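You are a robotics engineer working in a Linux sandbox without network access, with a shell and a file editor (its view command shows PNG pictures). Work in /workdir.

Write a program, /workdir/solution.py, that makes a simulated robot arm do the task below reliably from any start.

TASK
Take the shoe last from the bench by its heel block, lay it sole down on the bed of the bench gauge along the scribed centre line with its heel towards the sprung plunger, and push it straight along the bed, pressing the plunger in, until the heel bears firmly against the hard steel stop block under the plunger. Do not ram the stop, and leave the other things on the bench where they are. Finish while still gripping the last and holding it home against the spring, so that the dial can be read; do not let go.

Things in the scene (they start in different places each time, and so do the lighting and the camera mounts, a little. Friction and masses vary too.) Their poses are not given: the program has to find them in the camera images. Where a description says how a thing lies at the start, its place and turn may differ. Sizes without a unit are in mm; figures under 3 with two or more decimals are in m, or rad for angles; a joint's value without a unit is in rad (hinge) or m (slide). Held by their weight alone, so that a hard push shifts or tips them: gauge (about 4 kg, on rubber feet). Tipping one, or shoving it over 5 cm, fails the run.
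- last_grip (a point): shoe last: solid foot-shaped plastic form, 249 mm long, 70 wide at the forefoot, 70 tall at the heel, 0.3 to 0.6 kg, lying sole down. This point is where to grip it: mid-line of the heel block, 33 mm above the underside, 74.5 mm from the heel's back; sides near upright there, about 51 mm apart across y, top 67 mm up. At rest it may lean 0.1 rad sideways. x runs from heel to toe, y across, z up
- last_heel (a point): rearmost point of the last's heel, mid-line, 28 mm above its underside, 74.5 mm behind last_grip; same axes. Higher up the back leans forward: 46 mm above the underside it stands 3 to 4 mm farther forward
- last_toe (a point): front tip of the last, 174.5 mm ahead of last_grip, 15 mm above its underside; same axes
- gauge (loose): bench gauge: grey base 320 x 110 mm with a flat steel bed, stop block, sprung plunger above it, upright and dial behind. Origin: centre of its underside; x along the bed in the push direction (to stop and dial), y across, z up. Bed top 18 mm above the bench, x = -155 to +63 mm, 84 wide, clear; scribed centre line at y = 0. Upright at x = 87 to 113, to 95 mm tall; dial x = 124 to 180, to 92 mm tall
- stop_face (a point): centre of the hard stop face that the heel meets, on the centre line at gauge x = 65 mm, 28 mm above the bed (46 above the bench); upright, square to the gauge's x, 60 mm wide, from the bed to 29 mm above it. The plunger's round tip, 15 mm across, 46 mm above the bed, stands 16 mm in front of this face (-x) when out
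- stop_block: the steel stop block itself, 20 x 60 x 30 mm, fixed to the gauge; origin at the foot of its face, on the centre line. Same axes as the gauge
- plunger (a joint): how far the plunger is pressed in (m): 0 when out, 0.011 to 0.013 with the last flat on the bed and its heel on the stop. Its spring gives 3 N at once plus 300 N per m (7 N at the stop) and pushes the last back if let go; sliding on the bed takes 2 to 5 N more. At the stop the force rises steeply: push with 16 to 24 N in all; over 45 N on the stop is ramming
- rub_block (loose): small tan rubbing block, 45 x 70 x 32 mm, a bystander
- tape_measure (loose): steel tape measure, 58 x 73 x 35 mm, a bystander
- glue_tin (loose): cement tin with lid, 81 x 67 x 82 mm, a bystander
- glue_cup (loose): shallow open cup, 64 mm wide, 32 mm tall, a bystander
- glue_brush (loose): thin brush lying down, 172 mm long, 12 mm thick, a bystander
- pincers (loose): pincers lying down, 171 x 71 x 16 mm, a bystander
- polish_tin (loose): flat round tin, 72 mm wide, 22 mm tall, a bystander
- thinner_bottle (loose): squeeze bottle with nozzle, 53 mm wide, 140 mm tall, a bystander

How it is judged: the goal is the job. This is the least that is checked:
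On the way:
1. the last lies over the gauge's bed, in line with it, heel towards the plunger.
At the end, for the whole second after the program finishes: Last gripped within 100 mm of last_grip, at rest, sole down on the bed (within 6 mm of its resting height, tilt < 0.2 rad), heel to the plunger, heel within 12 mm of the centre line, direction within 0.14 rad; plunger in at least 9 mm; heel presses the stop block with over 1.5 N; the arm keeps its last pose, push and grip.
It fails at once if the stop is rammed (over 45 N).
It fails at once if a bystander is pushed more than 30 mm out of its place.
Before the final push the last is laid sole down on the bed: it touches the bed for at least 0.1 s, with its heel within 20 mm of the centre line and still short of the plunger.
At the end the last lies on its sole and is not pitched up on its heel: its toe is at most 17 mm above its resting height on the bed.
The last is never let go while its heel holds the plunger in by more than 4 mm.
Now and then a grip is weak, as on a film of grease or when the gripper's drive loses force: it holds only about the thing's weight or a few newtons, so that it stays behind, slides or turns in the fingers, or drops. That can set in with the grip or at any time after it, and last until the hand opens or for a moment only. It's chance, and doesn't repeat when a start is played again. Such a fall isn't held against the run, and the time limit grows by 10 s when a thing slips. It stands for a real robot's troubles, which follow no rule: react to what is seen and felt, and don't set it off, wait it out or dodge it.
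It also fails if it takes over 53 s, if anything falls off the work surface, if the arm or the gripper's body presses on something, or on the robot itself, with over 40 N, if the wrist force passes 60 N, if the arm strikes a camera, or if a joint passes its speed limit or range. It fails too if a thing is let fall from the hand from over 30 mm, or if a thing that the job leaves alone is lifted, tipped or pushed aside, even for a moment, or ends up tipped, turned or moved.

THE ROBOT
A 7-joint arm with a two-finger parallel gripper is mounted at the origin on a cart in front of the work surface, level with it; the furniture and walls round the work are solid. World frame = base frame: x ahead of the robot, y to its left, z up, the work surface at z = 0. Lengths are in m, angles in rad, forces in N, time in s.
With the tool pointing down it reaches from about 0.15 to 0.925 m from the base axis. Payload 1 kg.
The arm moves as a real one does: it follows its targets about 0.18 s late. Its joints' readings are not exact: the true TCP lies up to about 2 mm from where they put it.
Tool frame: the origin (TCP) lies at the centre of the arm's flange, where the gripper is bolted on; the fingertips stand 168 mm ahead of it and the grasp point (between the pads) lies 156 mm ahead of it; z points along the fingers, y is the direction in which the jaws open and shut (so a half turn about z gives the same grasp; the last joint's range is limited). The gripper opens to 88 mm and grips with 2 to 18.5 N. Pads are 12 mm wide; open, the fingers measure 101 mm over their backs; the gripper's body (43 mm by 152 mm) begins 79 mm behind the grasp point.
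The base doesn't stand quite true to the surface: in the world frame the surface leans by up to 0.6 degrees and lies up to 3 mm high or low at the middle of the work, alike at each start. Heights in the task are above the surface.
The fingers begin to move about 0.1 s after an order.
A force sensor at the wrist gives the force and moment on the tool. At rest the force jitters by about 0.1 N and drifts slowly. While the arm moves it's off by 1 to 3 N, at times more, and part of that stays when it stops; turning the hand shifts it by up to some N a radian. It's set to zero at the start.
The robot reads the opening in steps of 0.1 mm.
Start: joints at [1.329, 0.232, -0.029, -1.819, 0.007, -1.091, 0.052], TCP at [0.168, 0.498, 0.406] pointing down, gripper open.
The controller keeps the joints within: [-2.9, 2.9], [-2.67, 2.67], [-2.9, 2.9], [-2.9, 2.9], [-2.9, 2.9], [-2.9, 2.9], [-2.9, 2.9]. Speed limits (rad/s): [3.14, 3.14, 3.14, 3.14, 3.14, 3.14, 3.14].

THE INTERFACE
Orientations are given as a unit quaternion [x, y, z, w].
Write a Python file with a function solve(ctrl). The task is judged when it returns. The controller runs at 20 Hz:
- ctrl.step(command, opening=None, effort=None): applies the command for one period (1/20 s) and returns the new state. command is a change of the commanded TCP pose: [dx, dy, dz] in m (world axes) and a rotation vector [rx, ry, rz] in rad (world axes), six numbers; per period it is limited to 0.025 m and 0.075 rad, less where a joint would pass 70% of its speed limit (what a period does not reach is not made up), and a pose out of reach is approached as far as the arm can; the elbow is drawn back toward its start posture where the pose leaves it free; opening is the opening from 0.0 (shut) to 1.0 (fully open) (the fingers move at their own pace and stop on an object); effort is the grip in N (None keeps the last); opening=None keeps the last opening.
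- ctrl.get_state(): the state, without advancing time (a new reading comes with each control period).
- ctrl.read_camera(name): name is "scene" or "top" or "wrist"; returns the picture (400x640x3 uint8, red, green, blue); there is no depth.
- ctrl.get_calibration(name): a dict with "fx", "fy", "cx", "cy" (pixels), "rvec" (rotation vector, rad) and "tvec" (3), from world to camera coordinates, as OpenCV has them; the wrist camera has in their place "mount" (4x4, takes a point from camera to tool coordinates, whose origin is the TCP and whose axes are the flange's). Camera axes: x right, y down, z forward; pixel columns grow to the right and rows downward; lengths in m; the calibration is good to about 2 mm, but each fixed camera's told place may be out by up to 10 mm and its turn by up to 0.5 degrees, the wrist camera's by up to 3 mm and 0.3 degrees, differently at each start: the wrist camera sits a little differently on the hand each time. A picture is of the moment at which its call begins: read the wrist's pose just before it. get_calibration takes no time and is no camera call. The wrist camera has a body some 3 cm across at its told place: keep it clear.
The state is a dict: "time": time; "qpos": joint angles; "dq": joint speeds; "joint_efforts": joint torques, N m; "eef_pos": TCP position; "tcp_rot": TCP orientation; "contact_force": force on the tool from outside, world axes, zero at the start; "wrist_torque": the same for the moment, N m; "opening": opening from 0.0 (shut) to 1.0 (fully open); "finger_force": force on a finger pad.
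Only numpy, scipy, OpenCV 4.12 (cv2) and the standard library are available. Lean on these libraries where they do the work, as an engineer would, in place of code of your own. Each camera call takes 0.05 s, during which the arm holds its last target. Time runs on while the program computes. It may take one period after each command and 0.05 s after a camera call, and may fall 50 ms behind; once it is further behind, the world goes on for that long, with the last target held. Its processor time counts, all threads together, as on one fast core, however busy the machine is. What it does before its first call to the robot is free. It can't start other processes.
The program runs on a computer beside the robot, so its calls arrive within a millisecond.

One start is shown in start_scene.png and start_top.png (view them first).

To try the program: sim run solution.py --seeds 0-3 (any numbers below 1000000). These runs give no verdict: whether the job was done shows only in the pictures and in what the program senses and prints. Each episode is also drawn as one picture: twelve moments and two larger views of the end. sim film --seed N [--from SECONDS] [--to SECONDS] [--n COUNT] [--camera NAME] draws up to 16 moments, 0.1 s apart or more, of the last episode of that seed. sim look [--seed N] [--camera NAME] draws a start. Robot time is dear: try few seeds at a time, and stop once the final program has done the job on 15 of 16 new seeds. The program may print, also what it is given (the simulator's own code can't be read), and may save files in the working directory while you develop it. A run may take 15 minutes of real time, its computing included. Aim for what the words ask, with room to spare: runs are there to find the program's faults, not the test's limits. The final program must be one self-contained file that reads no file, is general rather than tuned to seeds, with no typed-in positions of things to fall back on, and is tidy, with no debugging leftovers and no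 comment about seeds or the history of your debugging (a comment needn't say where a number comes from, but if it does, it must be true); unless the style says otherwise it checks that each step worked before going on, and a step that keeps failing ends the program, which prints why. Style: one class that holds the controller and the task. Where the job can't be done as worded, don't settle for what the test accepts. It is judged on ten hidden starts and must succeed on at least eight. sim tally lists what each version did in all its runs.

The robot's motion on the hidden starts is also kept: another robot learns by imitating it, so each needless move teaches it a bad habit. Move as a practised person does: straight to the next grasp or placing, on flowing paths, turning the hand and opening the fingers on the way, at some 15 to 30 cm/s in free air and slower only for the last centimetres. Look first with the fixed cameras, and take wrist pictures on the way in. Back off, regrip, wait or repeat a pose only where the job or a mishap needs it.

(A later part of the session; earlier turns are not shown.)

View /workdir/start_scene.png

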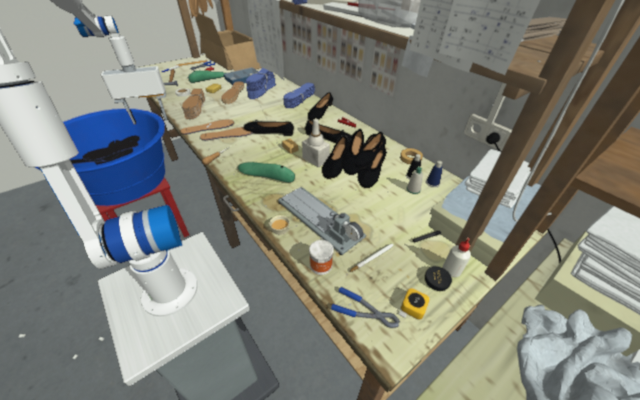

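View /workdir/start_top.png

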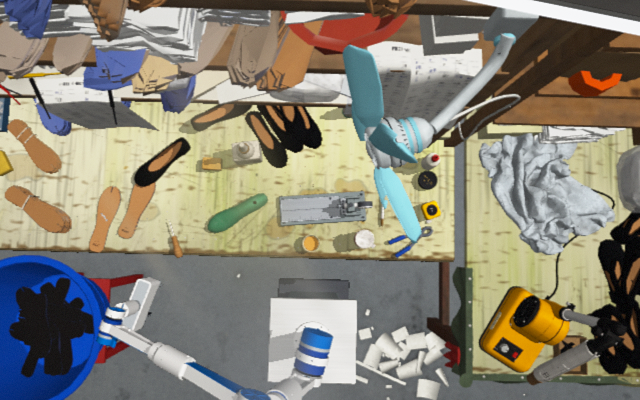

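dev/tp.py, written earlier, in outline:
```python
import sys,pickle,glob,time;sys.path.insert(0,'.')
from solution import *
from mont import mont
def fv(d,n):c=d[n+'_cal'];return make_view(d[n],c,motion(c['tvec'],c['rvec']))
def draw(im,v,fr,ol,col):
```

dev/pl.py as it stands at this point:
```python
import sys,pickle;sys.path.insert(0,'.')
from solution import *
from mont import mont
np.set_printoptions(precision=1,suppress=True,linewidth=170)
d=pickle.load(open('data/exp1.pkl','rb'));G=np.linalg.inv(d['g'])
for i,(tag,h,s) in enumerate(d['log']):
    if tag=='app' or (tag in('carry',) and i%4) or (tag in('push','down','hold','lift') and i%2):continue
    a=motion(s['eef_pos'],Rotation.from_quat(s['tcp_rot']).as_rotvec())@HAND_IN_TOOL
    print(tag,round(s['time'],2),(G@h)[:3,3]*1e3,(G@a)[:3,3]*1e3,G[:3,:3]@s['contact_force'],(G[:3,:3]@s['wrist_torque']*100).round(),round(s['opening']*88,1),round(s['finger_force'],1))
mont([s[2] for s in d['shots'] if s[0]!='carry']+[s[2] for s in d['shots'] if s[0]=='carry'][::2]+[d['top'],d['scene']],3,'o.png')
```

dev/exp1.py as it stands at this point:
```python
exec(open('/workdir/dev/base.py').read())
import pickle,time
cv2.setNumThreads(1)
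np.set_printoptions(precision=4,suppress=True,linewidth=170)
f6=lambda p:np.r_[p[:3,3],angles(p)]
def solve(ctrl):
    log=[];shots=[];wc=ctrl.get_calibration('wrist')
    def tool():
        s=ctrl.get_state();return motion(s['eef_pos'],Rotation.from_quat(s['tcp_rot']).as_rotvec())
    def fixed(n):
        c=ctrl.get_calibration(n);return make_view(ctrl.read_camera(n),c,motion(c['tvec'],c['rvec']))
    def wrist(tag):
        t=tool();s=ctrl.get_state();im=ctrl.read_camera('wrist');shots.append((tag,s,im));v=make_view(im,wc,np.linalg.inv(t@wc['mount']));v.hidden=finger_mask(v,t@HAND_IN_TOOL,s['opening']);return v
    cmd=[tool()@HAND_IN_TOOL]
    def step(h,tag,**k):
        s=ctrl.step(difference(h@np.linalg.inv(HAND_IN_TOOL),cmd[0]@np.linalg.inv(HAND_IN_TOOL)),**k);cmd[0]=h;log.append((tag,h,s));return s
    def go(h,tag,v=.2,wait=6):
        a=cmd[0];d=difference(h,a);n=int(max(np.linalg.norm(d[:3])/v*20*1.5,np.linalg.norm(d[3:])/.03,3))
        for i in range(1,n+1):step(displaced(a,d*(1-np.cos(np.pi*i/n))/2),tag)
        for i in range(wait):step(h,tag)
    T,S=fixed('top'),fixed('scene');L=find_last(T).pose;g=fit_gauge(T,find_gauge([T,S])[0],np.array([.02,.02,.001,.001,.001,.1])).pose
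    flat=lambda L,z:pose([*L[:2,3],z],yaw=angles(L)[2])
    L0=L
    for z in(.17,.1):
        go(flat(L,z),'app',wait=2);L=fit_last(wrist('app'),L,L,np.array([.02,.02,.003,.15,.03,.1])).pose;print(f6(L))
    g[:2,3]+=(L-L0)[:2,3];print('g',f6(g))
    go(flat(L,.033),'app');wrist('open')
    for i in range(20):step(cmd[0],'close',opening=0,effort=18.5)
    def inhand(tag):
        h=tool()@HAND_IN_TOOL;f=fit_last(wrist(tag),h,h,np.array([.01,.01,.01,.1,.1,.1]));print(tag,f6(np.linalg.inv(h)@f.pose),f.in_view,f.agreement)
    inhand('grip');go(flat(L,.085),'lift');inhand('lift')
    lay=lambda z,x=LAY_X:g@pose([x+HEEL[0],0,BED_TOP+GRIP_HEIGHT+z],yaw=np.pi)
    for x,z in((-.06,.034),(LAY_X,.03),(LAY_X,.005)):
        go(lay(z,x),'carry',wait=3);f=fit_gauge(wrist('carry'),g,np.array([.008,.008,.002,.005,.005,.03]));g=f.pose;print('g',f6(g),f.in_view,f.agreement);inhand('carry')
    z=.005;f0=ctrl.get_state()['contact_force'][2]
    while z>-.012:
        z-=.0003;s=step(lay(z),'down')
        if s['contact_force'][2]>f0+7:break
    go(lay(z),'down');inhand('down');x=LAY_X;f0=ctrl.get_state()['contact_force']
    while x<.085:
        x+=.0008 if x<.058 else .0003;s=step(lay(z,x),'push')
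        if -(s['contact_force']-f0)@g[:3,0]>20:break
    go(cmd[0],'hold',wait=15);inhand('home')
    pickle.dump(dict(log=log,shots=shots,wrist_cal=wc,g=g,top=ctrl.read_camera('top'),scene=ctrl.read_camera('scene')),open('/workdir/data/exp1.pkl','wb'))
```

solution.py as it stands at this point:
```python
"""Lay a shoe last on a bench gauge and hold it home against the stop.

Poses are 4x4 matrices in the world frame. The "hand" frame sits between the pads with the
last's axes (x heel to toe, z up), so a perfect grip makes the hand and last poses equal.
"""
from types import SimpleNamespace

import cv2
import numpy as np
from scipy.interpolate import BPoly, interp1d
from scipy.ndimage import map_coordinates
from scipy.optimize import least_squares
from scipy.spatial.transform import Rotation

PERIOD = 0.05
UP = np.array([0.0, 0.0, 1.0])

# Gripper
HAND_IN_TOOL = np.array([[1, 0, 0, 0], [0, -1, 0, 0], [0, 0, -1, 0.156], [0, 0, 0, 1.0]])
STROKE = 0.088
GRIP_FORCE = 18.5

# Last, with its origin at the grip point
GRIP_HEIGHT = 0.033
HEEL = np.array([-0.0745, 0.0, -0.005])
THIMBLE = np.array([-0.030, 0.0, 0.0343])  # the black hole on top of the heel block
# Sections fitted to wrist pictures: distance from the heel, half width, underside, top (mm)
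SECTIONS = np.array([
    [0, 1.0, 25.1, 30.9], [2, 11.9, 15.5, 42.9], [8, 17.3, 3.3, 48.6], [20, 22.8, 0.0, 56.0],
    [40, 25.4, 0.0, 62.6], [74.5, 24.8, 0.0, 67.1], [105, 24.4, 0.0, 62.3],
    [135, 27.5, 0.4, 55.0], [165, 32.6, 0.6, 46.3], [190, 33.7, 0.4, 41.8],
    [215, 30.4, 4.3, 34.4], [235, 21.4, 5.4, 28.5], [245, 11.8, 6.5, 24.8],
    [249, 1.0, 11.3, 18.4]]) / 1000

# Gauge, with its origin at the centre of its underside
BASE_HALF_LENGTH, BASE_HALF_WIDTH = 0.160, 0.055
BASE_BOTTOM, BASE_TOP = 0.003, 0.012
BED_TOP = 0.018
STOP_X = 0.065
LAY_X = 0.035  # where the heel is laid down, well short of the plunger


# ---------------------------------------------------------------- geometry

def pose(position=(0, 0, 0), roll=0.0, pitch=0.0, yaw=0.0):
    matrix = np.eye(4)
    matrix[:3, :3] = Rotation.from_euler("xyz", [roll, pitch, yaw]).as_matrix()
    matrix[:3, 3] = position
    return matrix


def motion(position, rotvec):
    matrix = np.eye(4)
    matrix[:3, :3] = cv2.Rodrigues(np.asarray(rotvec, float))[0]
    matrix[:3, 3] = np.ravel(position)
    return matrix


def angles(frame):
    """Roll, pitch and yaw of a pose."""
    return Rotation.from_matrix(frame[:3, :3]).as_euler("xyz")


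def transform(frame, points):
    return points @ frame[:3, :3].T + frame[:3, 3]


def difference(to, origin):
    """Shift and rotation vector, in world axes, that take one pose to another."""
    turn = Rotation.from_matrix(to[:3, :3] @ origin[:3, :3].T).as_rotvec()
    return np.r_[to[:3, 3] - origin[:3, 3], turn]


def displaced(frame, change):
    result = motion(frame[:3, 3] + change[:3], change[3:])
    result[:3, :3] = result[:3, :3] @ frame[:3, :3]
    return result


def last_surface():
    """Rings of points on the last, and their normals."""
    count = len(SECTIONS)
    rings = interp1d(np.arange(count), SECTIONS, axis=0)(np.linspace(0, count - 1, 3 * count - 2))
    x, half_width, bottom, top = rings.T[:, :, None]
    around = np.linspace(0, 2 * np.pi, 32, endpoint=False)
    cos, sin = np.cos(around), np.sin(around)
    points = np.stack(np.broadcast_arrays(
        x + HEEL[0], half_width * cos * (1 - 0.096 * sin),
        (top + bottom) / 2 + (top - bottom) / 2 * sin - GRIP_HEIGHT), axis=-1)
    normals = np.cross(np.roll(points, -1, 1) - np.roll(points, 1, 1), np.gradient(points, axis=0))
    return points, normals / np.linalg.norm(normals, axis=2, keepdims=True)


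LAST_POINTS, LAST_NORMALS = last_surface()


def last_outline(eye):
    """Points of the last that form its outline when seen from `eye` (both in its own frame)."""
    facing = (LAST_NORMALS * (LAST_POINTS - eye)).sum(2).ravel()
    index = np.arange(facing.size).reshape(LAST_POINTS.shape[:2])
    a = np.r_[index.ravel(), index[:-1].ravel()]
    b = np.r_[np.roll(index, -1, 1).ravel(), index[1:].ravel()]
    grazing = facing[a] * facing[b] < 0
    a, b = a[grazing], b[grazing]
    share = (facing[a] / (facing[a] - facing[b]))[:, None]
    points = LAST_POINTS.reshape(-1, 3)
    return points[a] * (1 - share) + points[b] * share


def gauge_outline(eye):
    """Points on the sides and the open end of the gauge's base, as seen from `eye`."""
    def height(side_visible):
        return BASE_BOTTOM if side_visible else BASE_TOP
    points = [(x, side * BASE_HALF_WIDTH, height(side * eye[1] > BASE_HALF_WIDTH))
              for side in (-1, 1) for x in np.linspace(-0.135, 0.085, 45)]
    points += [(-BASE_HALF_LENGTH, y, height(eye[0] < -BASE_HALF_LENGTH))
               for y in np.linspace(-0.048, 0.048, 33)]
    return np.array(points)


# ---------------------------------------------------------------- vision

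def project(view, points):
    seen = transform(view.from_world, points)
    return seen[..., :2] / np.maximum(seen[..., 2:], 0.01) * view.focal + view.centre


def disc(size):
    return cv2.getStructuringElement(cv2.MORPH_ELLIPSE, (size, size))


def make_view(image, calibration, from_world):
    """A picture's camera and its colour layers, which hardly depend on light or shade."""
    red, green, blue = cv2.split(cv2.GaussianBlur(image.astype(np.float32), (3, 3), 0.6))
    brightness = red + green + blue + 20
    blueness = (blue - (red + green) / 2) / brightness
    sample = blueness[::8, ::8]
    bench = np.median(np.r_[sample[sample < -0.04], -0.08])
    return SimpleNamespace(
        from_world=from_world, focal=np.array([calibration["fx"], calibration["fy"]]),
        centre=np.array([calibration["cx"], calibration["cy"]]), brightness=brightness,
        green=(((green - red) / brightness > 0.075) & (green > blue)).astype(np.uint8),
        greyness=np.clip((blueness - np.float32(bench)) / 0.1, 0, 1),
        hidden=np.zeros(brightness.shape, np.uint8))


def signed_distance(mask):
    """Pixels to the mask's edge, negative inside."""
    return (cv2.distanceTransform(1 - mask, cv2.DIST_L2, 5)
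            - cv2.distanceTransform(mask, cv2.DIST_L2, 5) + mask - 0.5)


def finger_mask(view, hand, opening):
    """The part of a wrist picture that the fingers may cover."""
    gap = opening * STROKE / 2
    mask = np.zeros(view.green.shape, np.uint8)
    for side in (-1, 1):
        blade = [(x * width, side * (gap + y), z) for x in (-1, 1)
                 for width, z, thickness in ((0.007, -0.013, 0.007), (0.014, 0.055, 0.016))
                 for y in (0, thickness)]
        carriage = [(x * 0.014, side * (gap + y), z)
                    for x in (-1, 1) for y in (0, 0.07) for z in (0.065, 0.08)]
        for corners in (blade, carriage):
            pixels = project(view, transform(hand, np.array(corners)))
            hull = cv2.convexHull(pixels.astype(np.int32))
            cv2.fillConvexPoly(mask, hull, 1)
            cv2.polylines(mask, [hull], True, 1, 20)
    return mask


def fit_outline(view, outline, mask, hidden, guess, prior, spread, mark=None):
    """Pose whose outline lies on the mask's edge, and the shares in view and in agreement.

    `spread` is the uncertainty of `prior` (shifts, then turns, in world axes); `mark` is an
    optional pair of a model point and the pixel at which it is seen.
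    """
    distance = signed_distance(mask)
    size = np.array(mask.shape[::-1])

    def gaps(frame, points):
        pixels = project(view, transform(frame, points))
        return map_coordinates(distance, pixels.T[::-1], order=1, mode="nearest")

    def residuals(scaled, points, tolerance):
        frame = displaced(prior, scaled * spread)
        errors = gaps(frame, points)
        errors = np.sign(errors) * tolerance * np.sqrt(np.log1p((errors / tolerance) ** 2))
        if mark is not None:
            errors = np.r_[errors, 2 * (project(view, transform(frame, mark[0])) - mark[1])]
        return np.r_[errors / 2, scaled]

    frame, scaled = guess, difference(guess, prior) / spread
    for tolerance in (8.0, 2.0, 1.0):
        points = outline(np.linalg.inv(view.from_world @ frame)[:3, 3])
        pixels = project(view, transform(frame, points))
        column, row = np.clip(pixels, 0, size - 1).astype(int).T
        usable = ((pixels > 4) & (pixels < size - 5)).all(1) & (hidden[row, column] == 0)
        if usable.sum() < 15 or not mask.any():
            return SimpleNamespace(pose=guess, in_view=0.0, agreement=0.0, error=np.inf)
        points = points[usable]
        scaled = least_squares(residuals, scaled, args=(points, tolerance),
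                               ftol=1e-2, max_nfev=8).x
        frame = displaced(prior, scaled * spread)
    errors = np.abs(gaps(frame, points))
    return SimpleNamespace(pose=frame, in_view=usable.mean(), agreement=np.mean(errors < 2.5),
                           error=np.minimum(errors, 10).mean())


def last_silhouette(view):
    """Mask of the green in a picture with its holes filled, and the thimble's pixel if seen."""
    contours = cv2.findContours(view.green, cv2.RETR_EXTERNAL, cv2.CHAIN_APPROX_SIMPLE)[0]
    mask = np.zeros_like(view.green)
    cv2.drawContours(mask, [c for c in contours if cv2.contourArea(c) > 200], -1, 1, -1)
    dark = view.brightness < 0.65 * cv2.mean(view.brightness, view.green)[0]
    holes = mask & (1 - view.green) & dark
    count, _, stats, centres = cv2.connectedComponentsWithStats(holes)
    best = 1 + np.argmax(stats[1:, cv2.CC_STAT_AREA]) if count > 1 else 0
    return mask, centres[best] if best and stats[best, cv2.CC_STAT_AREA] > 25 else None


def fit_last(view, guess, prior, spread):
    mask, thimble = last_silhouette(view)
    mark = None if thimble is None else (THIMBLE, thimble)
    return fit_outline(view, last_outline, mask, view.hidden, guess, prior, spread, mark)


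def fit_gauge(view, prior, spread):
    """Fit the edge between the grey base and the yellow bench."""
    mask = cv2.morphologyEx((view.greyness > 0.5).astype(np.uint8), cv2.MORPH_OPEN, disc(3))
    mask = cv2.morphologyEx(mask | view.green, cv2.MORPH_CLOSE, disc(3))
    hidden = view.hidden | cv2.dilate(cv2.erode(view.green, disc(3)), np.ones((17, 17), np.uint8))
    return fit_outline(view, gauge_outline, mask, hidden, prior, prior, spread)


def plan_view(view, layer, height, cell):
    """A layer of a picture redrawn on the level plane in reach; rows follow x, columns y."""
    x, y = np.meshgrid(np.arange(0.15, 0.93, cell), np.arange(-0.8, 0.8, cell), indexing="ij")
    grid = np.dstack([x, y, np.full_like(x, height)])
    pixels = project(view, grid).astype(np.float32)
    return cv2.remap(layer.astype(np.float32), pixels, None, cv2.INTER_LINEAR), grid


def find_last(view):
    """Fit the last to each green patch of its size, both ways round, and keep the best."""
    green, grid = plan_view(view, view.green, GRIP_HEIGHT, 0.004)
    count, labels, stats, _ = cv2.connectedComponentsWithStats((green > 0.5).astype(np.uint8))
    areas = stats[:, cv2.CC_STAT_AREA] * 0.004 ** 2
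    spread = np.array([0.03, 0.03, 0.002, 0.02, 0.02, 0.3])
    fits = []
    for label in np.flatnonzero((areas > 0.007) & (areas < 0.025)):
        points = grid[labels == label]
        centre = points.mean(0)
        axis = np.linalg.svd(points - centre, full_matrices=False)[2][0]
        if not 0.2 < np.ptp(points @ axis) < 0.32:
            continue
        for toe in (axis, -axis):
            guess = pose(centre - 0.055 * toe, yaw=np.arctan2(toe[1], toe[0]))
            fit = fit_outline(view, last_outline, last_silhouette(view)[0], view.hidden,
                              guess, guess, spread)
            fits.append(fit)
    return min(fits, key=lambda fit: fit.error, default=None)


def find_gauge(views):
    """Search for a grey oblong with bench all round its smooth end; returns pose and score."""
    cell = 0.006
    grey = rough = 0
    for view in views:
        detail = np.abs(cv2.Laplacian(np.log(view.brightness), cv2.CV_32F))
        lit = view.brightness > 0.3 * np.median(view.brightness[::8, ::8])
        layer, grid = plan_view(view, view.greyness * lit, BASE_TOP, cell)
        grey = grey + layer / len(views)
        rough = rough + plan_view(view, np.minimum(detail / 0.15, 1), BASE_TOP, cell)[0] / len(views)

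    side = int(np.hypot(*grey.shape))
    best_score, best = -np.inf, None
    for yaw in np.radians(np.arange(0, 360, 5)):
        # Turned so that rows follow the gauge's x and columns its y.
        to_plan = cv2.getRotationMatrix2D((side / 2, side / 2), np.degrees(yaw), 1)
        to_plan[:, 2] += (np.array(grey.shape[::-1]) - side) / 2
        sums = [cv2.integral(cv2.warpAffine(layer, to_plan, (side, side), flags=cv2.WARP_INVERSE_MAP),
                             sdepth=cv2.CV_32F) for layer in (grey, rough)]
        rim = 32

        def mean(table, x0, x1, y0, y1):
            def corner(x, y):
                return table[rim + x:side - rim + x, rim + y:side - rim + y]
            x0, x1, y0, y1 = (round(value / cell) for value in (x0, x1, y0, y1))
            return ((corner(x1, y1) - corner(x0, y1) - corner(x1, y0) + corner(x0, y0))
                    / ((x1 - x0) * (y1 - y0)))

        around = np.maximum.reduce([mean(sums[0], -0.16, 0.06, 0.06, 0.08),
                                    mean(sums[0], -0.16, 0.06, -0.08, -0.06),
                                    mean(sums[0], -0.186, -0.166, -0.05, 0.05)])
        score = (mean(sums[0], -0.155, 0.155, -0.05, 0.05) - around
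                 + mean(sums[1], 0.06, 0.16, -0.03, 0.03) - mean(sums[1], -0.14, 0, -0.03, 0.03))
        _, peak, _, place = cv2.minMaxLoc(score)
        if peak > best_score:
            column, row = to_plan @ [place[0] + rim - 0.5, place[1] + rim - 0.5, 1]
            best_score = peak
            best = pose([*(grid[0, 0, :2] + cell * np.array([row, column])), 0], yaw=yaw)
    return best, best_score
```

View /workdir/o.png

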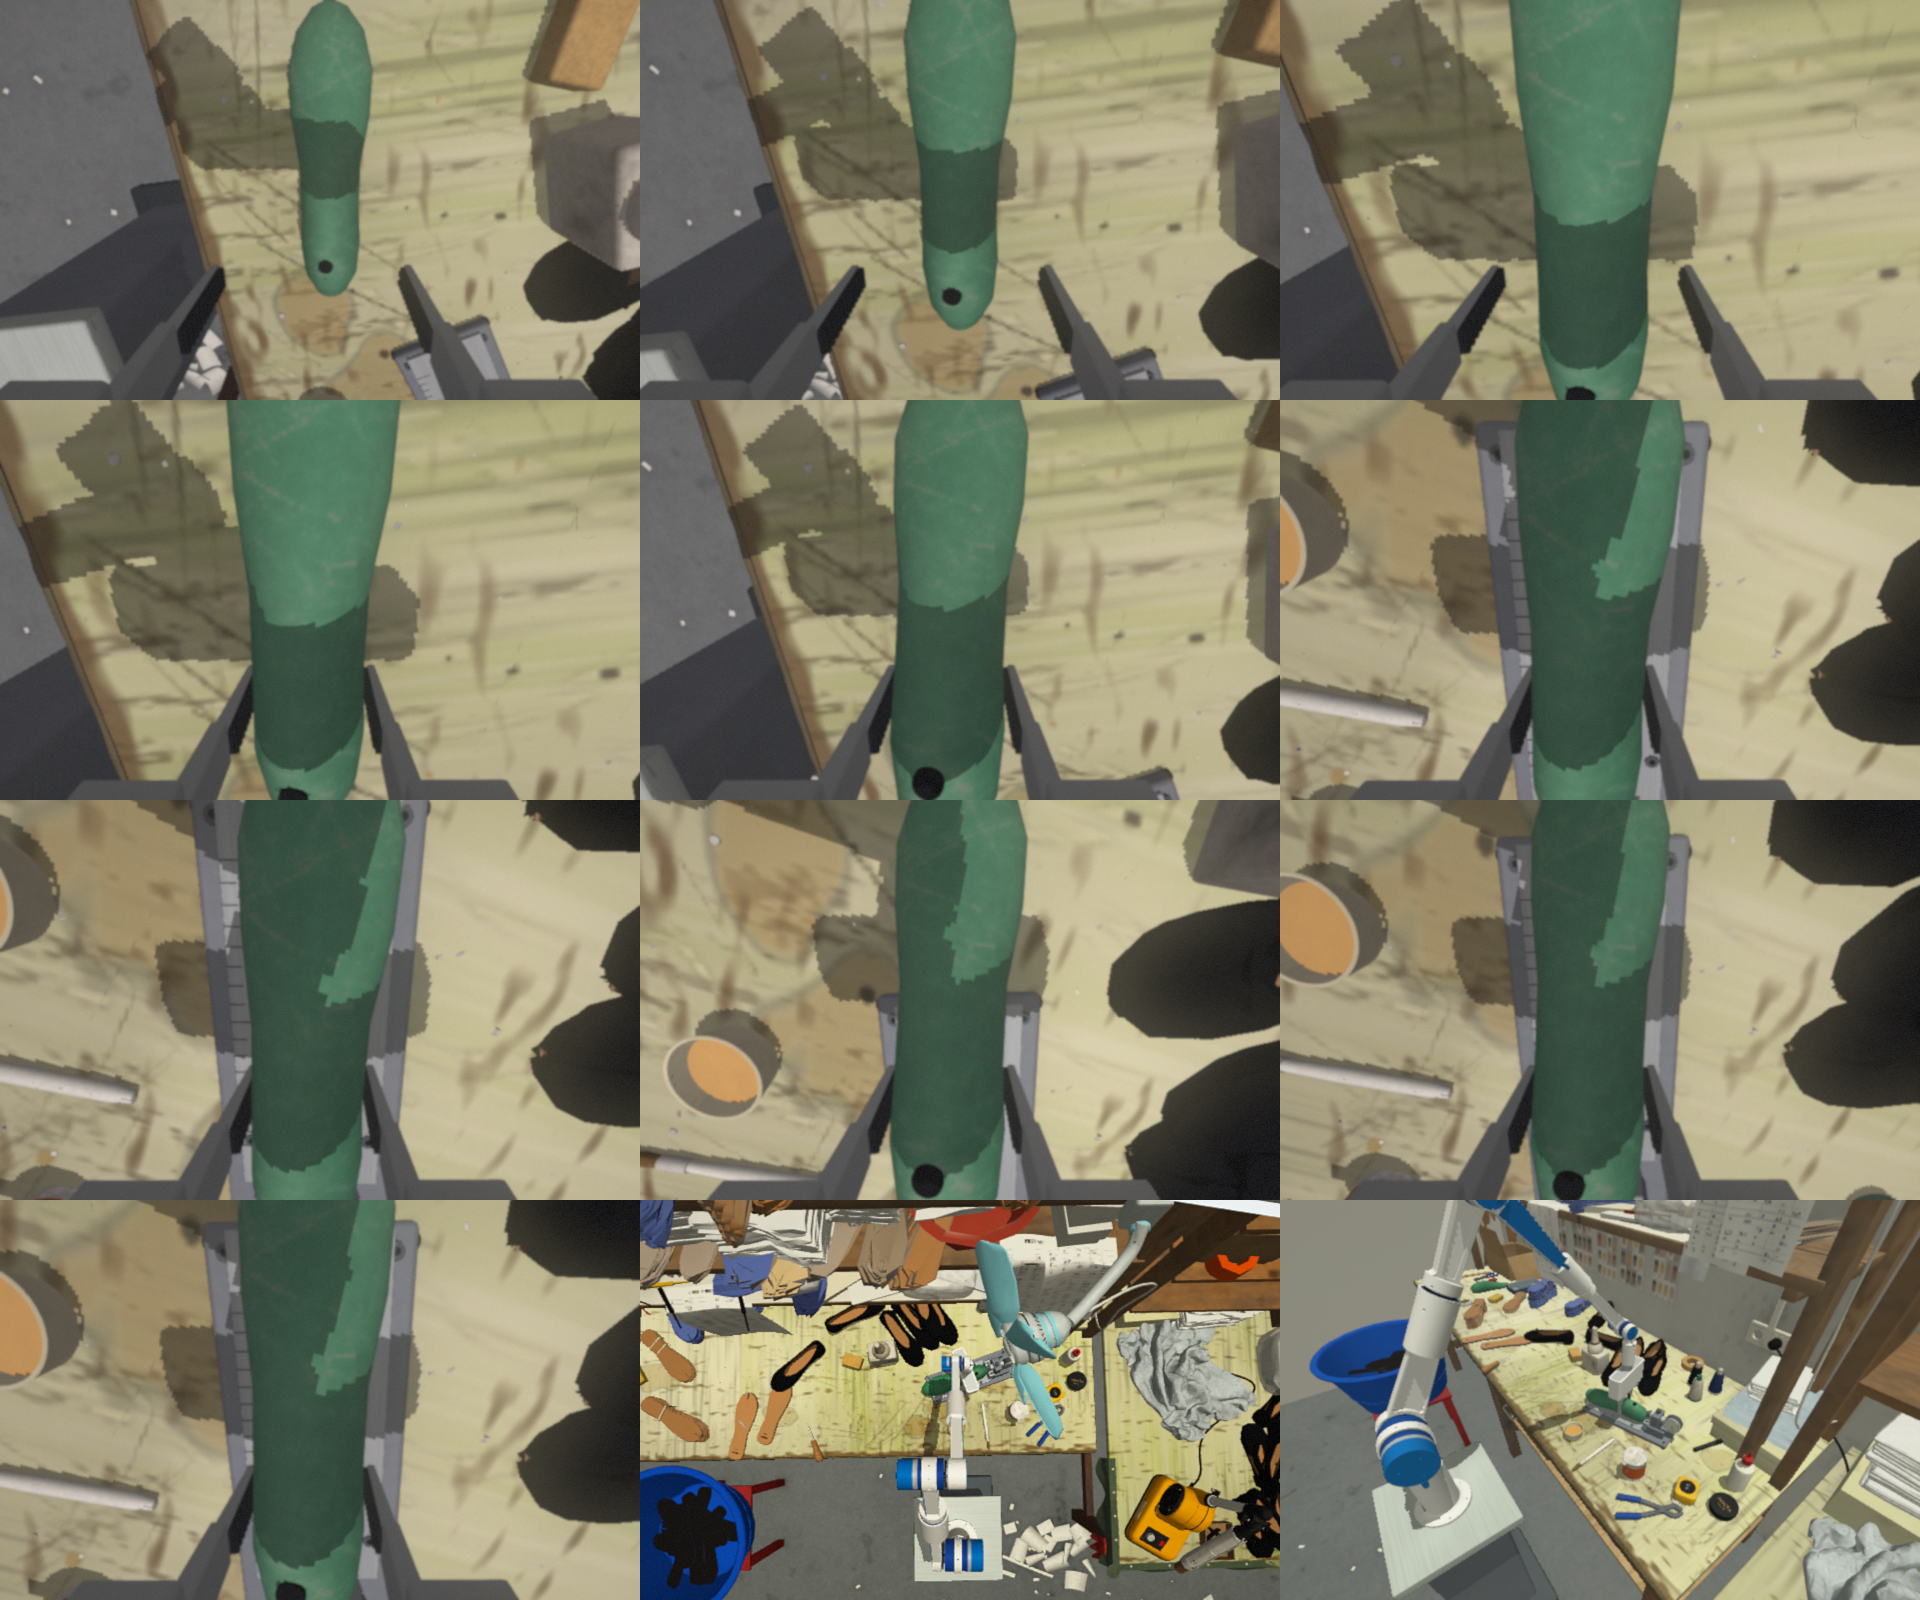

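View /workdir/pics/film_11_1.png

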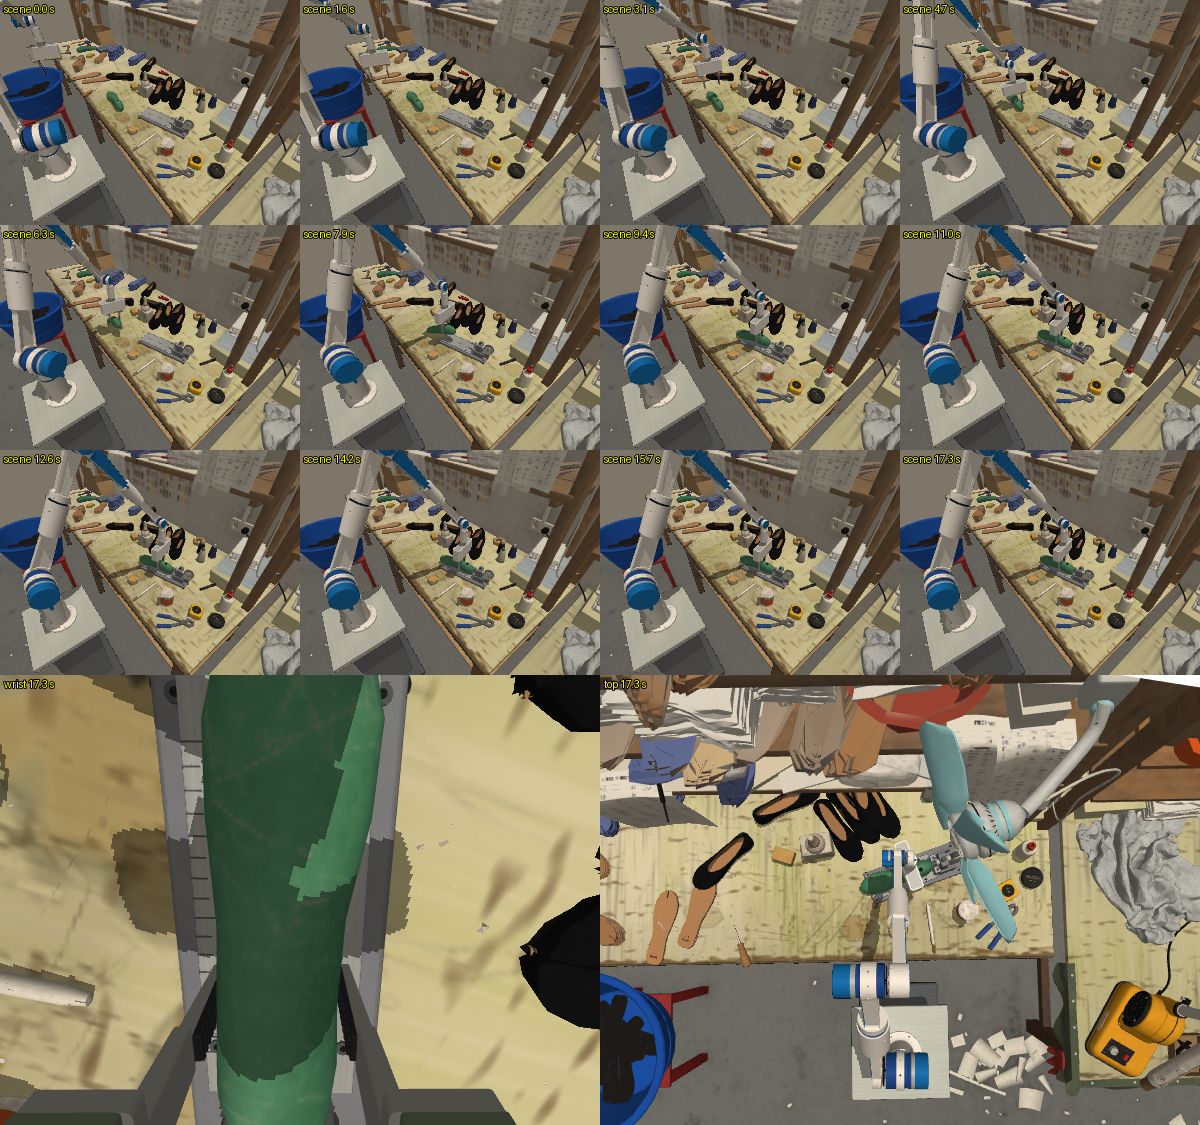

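```bash
cd /workdir; sed -i 's/pixels.T\[::-1\], order=1, mode="nearest")/pixels.T[::-1], float, order=1, mode="nearest")/' solution.py; cp solution.py dev/base.py; cat > dev/t2.py <<'E'
from tp import *
d=pickle.load(open('data/exp1.pkl','rb'))
for tag,st,img in d['shots']:
    v=wv(st,img,d['wrist_cal']);h=motion(st['eef_pos'],Rotation.from_quat(st['tcp_rot']).as_rotvec())@HAND_IN_TOOL
    if tag=='app':continue
    t=time.time();f=fit_last(v,h,h,np.array([.01,.01,.01,.2,.2,.2]));print(tag,f6(np.linalg.inv(h)@f.pose),f.agreement,round(f.error,2),f6(h)[2:],last_silhouette(v)[1],round(time.time()-t,3))
x,w,b,t=SECTIONS.T;xs=np.linspace(0,.249,500);A=np.interp(xs,x,w)*np.interp(xs,x,t-b);print((A*xs).sum()/A.sum()-.0745)
E
python3 dev/t2.py; python3 dev/tp.py | cut -c1-150 | tail -22
```

```text
open [-0.0004  0.      0.0018 -0.1184  0.0156  0.0021] 1.0 0.5 [ 0.0345 -0.0003 -0.0012  1.4609] None 0.033
grip [ 0.0006  0.0019  0.0031 -0.0797  0.0177 -0.0139] 1.0 0.46 [ 0.0334 -0.0004 -0.0004  1.4601] None 0.028
lift [-0.0031  0.0025 -0.0008 -0.1962  0.2945 -0.0243] 0.9736842105263158 0.58 [0.083  0.0028 0.0007 1.4611] None 0.027
carry [ 0.      0.0021  0.0006 -0.142   0.3537 -0.0301] 1.0 0.57 [ 0.0862 -0.0017 -0.0001  1.89  ] None 0.027
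carry [ 0.0025  0.0021  0.0014 -0.1414  0.3662 -0.0321] 1.0 0.54 [ 0.086  -0.0014 -0.0003  1.8924] None 0.031
carry [ 0.001   0.0021  0.0015 -0.1773  0.2763 -0.0219] 1.0 0.55 [ 0.0815 -0.0007 -0.0011  1.8943] None 0.029
carry [-0.0003  0.0021  0.0015 -0.1565  0.2726 -0.0233] 1.0 0.56 [ 0.0814 -0.0005 -0.0014  1.8949] None 0.025
carry [ 0.002   0.0019  0.0026 -0.1112  0.1264 -0.0171] 1.0 0.52 [ 0.0622 -0.0015  0.0004  1.8989] None 0.023
carry [ 0.0027  0.0021  0.0027 -0.1456  0.0942 -0.0134] 1.0 0.57 [ 0.0589  0.0005 -0.0001  1.8996] None 0.025
down [-0.0072  0.0023  0.0081 -0.1116  0.0457 -0.0376] 0.9259259259259259 0.94 [ 0.0479  0.     -0.0015  1.907 ] None 0.031
home [-0.0065  0.0025  0.0092 -0.117   0.0677 -0.0431] 0.8518518518518519 1.04 [ 0.0476  0.0038 -0.0193  1.9173] None 0.033
0.04058353918320867
[0.4966 0.3049 0.033  0.0001 0.0013 1.8283] [ 0.5467 -0.0752 -0.     -0.      0.     -1.6209]
mov [ 0.4923  0.3025  0.0348 -0.0192 -0.0035  1.853 ] [0.72 1.  ] [ 0.5467 -0.0752 -0.     -1.6209] [0. 0.] [0.012 0.022 0.007]
mov [ 0.4916  0.3011  0.0351 -0.06    0.0096  1.8436] [1. 1.] [ 0.5467 -0.0752 -0.     -1.6209] [0. 0.] [0.012 0.025 0.007]
mov [ 0.4918  0.3008  0.0331 -0.0125 -0.0392  1.8468] [0.56 1.  ] [ 0.5467 -0.0752 -0.     -1.6209] [0. 0.] [0.014 0.02  0.006]
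mov [ 0.4912  0.2996  0.0353 -0.0638  0.0085  1.8395] [1. 1.] [ 0.5467 -0.0752 -0.     -1.6209] [0. 0.] [0.011 0.02  0.006]
last [ 0.4914  0.2995  0.0355 -0.065   0.0075  1.839 ] [1. 1.] [ 0.5467 -0.0752 -0.     -1.6209] [0. 0.] [0.009 0.016 0.009]
last [ 0.4912  0.3003  0.0358 -0.0864  0.0171  1.8425] [1. 1.] [ 0.5467 -0.0752 -0.     -1.6209] [0. 0.] [0.01  0.019 0.006]
last [ 0.4919  0.3022  0.0336 -0.0039  0.0109  1.8342] [0.77 1.  ] [ 0.5462 -0.0808  0.0001 -1.6238] [0.13 1.  ] [0.014 0.025 0.019]
last [ 0.4957  0.302   0.0352 -0.0231 -0.0098  1.8784] [1.   0.99] [ 0.553  -0.0827  0.0005 -1.6215] [0.32 1.  ] [0.016 0.026 0.021]
last [ 0.4945  0.3009  0.034  -0.0259 -0.0215  1.8646] [1. 1.] [ 0.5487 -0.0817  0.0001 -1.6209] [0.27 1.  ] [0.016 0.021 0.017]
last [ 0.4924  0.3017  0.0371 -0.0312  0.0174  1.8409] [1. 1.] [ 0.551  -0.086   0.0002 -1.6128] [0.37 1.  ] [0.012 0.02  0.018]
last [ 0.4916  0.2999  0.0357 -0.0006  0.0206  1.8333] [1.   0.99] [ 0.5477 -0.0909 -0.0012 -1.6161] [1. 1.] [0.011 0.017 0.017]
last [ 0.492   0.2998  0.0363 -0.029  -0.0037  1.853 ] [1. 1.] [ 0.5488 -0.085   0.0002 -1.6171] [0.27 1.  ] [0.013 0.022 0.018]
last [ 0.4904  0.3035  0.0364 -0.0168  0.0723  1.8786] [1. 1.] [ 0.5467 -0.0752 -0.     -1.6209] [0. 0.] [0.013 0.023 0.007]
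last [ 0.4907  0.3013  0.0349 -0.084   0.019   1.8402] [1. 1.] [ 0.5467 -0.0752 -0.     -1.6209] [0. 0.] [0.016 0.027 0.009]
mov [ 0.4905  0.3013  0.0349 -0.0795  0.0198  1.8399] [1. 1.] [ 0.5467 -0.0752 -0.     -1.6209] [0. 0.] [0.017 0.021 0.007]
mov [ 0.4893  0.3011  0.0342 -0.0704  0.0324  1.8407] [0.62 1.  ] [ 0.5454 -0.0797 -0.     -1.6065] [0.31 1.  ] [0.015 0.021 0.015]
mov [0.4966 0.3049 0.033  0.0001 0.0013 1.8283] [0. 0.] [ 0.5434 -0.0792 -0.0018 -1.6104] [0.89 1.  ] [0.011 0.007 0.016]
gauge [0.4966 0.3049 0.033  0.0001 0.0013 1.8283] [0. 0.] [ 0.5423 -0.0788 -0.0018 -1.6111] [1. 1.] [0.015 0.007 0.02 ]
gauge [0.4966 0.3049 0.033  0.0001 0.0013 1.8283] [0. 0.] [ 0.5425 -0.0772 -0.0026 -1.6096] [0.98 1.  ] [0.015 0.009 0.02 ]
gauge [0.4966 0.3049 0.033  0.0001 0.0013 1.8283] [0. 0.] [ 0.5432 -0.0792 -0.0012 -1.6107] [0.88 1.  ] [0.016 0.008 0.022]
gauge [0.4966 0.3049 0.033  0.0001 0.0013 1.8283] [0. 0.] [ 0.5444 -0.0759 -0.0024 -1.6101] [1. 1.] [0.015 0.008 0.017]
```

```bash
cd /workdir; python3 - <<'E'
s=open('dev/exp1.py').read()
s=s[:s.index("    go(flat(L,.033),'app')")]+'''    def inhand(tag):
        h=tool()@HAND_IN_TOOL;f=fit_last(wrist(tag),h,h@rel,np.array([.01,.01,.01,.2,.2,.2])) if 0 else fit_last(wrist(tag),h@rel,h@rel,np.array([.01,.01,.01,.2,.2,.2]));s=ctrl.get_state()
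        print('  ',tag,f6(np.linalg.inv(h)@f.pose),round(f.agreement,2),round(s['opening']*88,1),(h[:3,:3].T@s['contact_force']).round(1),(h[:3,:3].T@s['wrist_torque']).round(2));return f.pose
    for dx,dz,roll,pitch in CASES:
        print('case',dx,dz,roll,pitch,f6(L))
        H=flat(L,.034)@pose([dx,0,dz],roll=roll*angles(L)[0],pitch=pitch);rel=np.linalg.inv(H)@flat(L,.034)
        up=lambda z:pose([0,0,z])@H
        go(H,'a',wait=5);inhand('open')
        for i in range(9):step(cmd[0],'close',opening=0,effort=18.5)
        inhand('grip');go(up(.05),'lift',v=.12,wait=6);inhand('lift');go(up(.05),'w',wait=10);inhand('wait');go(up(.001),'d',v=.1,wait=4);inhand('down')
        for i in range(7):step(cmd[0],'open',opening=1)
        go(up(.04),'u',wait=2);L=fit_last(wrist('app'),L,L,np.array([.02,.02,.003,.15,.03,.1])).pose
'''
open('dev/exp2.py','w').write(s+"CASES=[(0,-.007,0,0),(0,0,1,0),(.012,-.004,0,0),(.02,-.004,0,0),(.02,0,1,0),(.028,-.004,0,0),(.035,-.004,0,0),(0,-.003,0,.6)]\n")
E
sim run dev/exp2.py --seeds 1
```

```text
seed 1: ran (41.29 s, 0.09 s of it while the program computed)
  peaks (forces smoothed over 0.04 s; joint_speed as a share of its limit): {'wrist_N': 6.35, 'joint_speed': 0.25}
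  printed:
    [ 0.4383  0.2561  0.0339 -0.076   0.0212  1.4552]
    [ 0.4384  0.2566  0.0356 -0.109   0.0248  1.4605]
    g [ 0.5892 -0.0585 -0.     -0.     -0.     -1.2456]
    case 0 -0.007 0 0 [ 0.4384  0.2566  0.0356 -0.109   0.0248  1.4605]
       open [-0.0007 -0.0001  0.0073 -0.1234  0.0121  0.0022] 1.0 88.1 [ 0.3 -0.3 -0. ] [-0.01  0.01 -0.01]
       grip [-0.0011  0.002   0.0087 -0.1041  0.0184 -0.0107] 1.0 50.9 [-0.1 -0.5  3. ] [-0.02  0.1  -0.01]
       lift [ 0.0013  0.0021  0.0068 -0.1412  0.3252 -0.0306] 1.0 50.9 [ 0.6 -0.2 -5.4] [0.   0.09 0.01]
       wait [-0.0005  0.0023  0.0063 -0.1631  0.3199 -0.0262] 1.0 50.9 [ 0.5 -0.1 -5.3] [0.04 0.13 0.01]
       down [ 0.0002  0.0018  0.0088 -0.0895  0.0419 -0.0163] 1.0 50.9 [-0.7 -0.  -1.7] [0.02 0.07 0.  ]
    case 0 0 1 0 [ 0.4372  0.2572  0.0372 -0.1178  0.0218  1.4487]
       open [-0.     -0.0002  0.     -0.0044  0.0176  0.0008] 1.0 88.1 [ 0.7 -0.3  0.1] [ 0.03 -0.02  0.01]
       grip [-0.0006  0.0013  0.0019 -0.0088  0.0142 -0.0001] 1.0 51.3 [ 0.6 -0.4  1.6] [-0.02 -0.04 -0.01]
       lift [-0.0002  0.0015  0.0002 -0.0561  0.3312 -0.0278] 0.97 51.3 [ 0.6  0.2 -4.9] [0.17 0.07 0.01]
       wait [ 0.0013  0.0014  0.0006 -0.0292  0.3486 -0.0313] 1.0 51.3 [ 0.4  0.3 -4.8] [0.17 0.13 0.03]
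       down [-0.0007  0.0012  0.0017  0.0113  0.0292 -0.0107] 1.0 51.3 [-0.7 -0.1 -1.5] [ 0.09  0.08 -0.02]
    case 0.012 -0.004 0 0 [ 0.4364  0.2573  0.0375 -0.1207  0.0209  1.4383]
       open [-0.0104  0.0002  0.0058 -0.0808  0.0233 -0.0071] 1.0 88.1 [ 0.6 -0.5  0.1] [-0.   -0.01 -0.  ]
       grip [-0.0124  0.002   0.0072 -0.0734  0.035  -0.015 ] 1.0 50.2 [ 0.2 -0.3  1.6] [ 0.02  0.04 -0.  ]
       lift [-0.011   0.0026  0.0069 -0.1816  0.3378 -0.0262] 0.92 50.1 [ 0.6 -0.4 -5.9] [0.01 0.14 0.01]
       wait [-0.0092  0.0025  0.0085 -0.158   0.3592 -0.0302] 0.91 50.1 [ 0.5 -0.3 -5.8] [0.01 0.12 0.02]
       down [-0.0099  0.002   0.0076 -0.075   0.0593 -0.0145] 1.0 50.1 [-0.6 -0.1 -1.7] [0.06 0.04 0.02]
    case 0.02 -0.004 0 0 [ 0.4355  0.2556  0.0362 -0.1206  0.0185  1.4366]
       open [-0.0188 -0.      0.0061 -0.0576  0.0293 -0.0075] 1.0 88.1 [ 0.7 -0.4 -0.2] [-0.    0.   -0.01]
       grip [-0.0188  0.0019  0.0084 -0.0676  0.0436 -0.01  ] 1.0 50.2 [-0.1 -0.8  4.1] [-0.09  0.09 -0.  ]
       lift [-0.0185  0.0023  0.0105 -0.1084  0.1791 -0.0158] 0.97 50.2 [ 0.2 -0.5 -5.8] [-0.    0.1  -0.01]
       wait [-0.0159  0.0021  0.0107 -0.0667  0.1965 -0.0213] 0.97 50.2 [ 0.2 -0.4 -5.8] [ 0.02  0.09 -0.  ]
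       down [-0.0189  0.0017  0.0089 -0.047   0.0774 -0.0093] 0.93 50.2 [-0.5  0.  -2.3] [0.07 0.04 0.02]
    case 0.02 0 1 0 [ 0.4343  0.2556  0.0365 -0.1265  0.0167  1.4343]
       open [-0.0217 -0.0003 -0.0007  0.0028  0.0155  0.0014] 0.98 88.1 [ 0.7 -0.4  0.3] [ 0.03 -0.    0.01]
       grip [-0.0199  0.0013  0.0014  0.0208  0.0113 -0.0016] 1.0 50.9 [ 0.4 -0.9  2.5] [-0.13  0.02 -0.  ]
       lift [-0.0185  0.0012  0.0023  0.0207  0.0692 -0.0035] 0.94 50.9 [ 0.7  0.6 -5.5] [0.17 0.09 0.01]
       wait [-0.0208  0.0015  0.0016 -0.0075  0.0599 -0.0006] 0.97 50.9 [ 0.5  0.6 -5.5] [0.18 0.09 0.01]
       down [-0.0197  0.0012  0.0024  0.0667  0.0381 -0.0088] 0.94 50.9 [ 0.1  0.3 -3.8] [0.18 0.04 0.01]
    case 0.028 -0.004 0 0 [ 0.433   0.2551  0.0358 -0.1211  0.0148  1.4253]
       open [-0.0269  0.0005  0.0066 -0.0077  0.0433 -0.0172] 0.98 88.1 [ 0.3 -0.3 -0.2] [-0.    0.02 -0.01]
       grip [-0.0274  0.002   0.0082 -0.0453  0.0474 -0.0124] 0.94 50.5 [ 0.2 -0.2  1.8] [0.05 0.06 0.01]
       lift [-0.0275  0.0023  0.0075 -0.1265  0.0639 -0.0046] 0.93 50.5 [ 0.7 -0.4 -5.8] [-0.01  0.07 -0.  ]
       wait [-0.0259  0.0021  0.0089 -0.0625  0.0861 -0.0123] 0.94 50.5 [ 0.4 -0.5 -5.8] [ 0.    0.06 -0.  ]
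       down [-0.0265  0.0021  0.0091 -0.0643  0.0703 -0.0111] 0.97 50.5 [ 0.4 -0.4 -5.1] [0.02 0.03 0.  ]
    case 0.035 -0.004 0 0 [ 0.4314  0.2562  0.0366 -0.1221  0.0189  1.4164]
       open [-0.0343  0.0003  0.0048 -0.1241  0.013   0.0033] 0.95 88.1 [ 0.1 -0.6  0. ] [-0.01  0.   -0.01]
       grip [-0.0348  0.0018  0.0072 -0.0914  0.0305 -0.0027] 0.94 50.9 [-0.  -1.1  3.5] [-0.18  0.06  0.01]
       lift [-0.0344  0.0019  0.008  -0.0217  0.0447 -0.0132] 0.9 50.9 [ 0.6 -0.2 -5.7] [-0.02 -0.    0.  ]
       wait [-0.0345  0.0018  0.0072 -0.0961  0.0331 -0.0011] 0.94 50.9 [ 0.4 -0.1 -5.6] [ 0.01  0.01 -0.01]
       down [-0.0346  0.0017  0.0077 -0.0502  0.0431 -0.0068] 0.97 50.9 [ 0.3 -0.4 -5.7] [-0.    0.   -0.02]
    case 0 -0.003 0 0.6 [ 0.43    0.2553  0.0361 -0.1146  0.0175  1.4183]
       open [-0.0028  0.0008  0.0078 -0.0003 -0.5526 -0.0326] 0.88 88.1 [ 1.1 -0.2  1.3] [-0.   -0.2   0.01]
       grip [-0.002   0.0025  0.0081  0.0514 -0.5594 -0.0501] 0.91 51.1 [-0.2 -0.8  2.6] [-0.08  0.03 -0.03]
       lift [-0.0056  0.0028  0.0009 -0.1155 -0.279  -0.0283] 0.95 51.0 [ 4.3 -0.3 -2.6] [-0.01 -0.63  0.01]
       wait [-0.0035  0.0027  0.0022 -0.1274 -0.2691 -0.0261] 0.97 51.0 [ 3.8 -0.7 -2.9] [-0.03 -0.55 -0.  ]
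       down [-0.0052  0.003   0.0047 -0.0252 -0.5489 -0.0406] 0.91 51.0 [ 1.1  0.2 -0.5] [ 0.04 -0.33  0.04]
seed 1 drawn, picture: /workdir/pics/film_12_1.png
1 run
```

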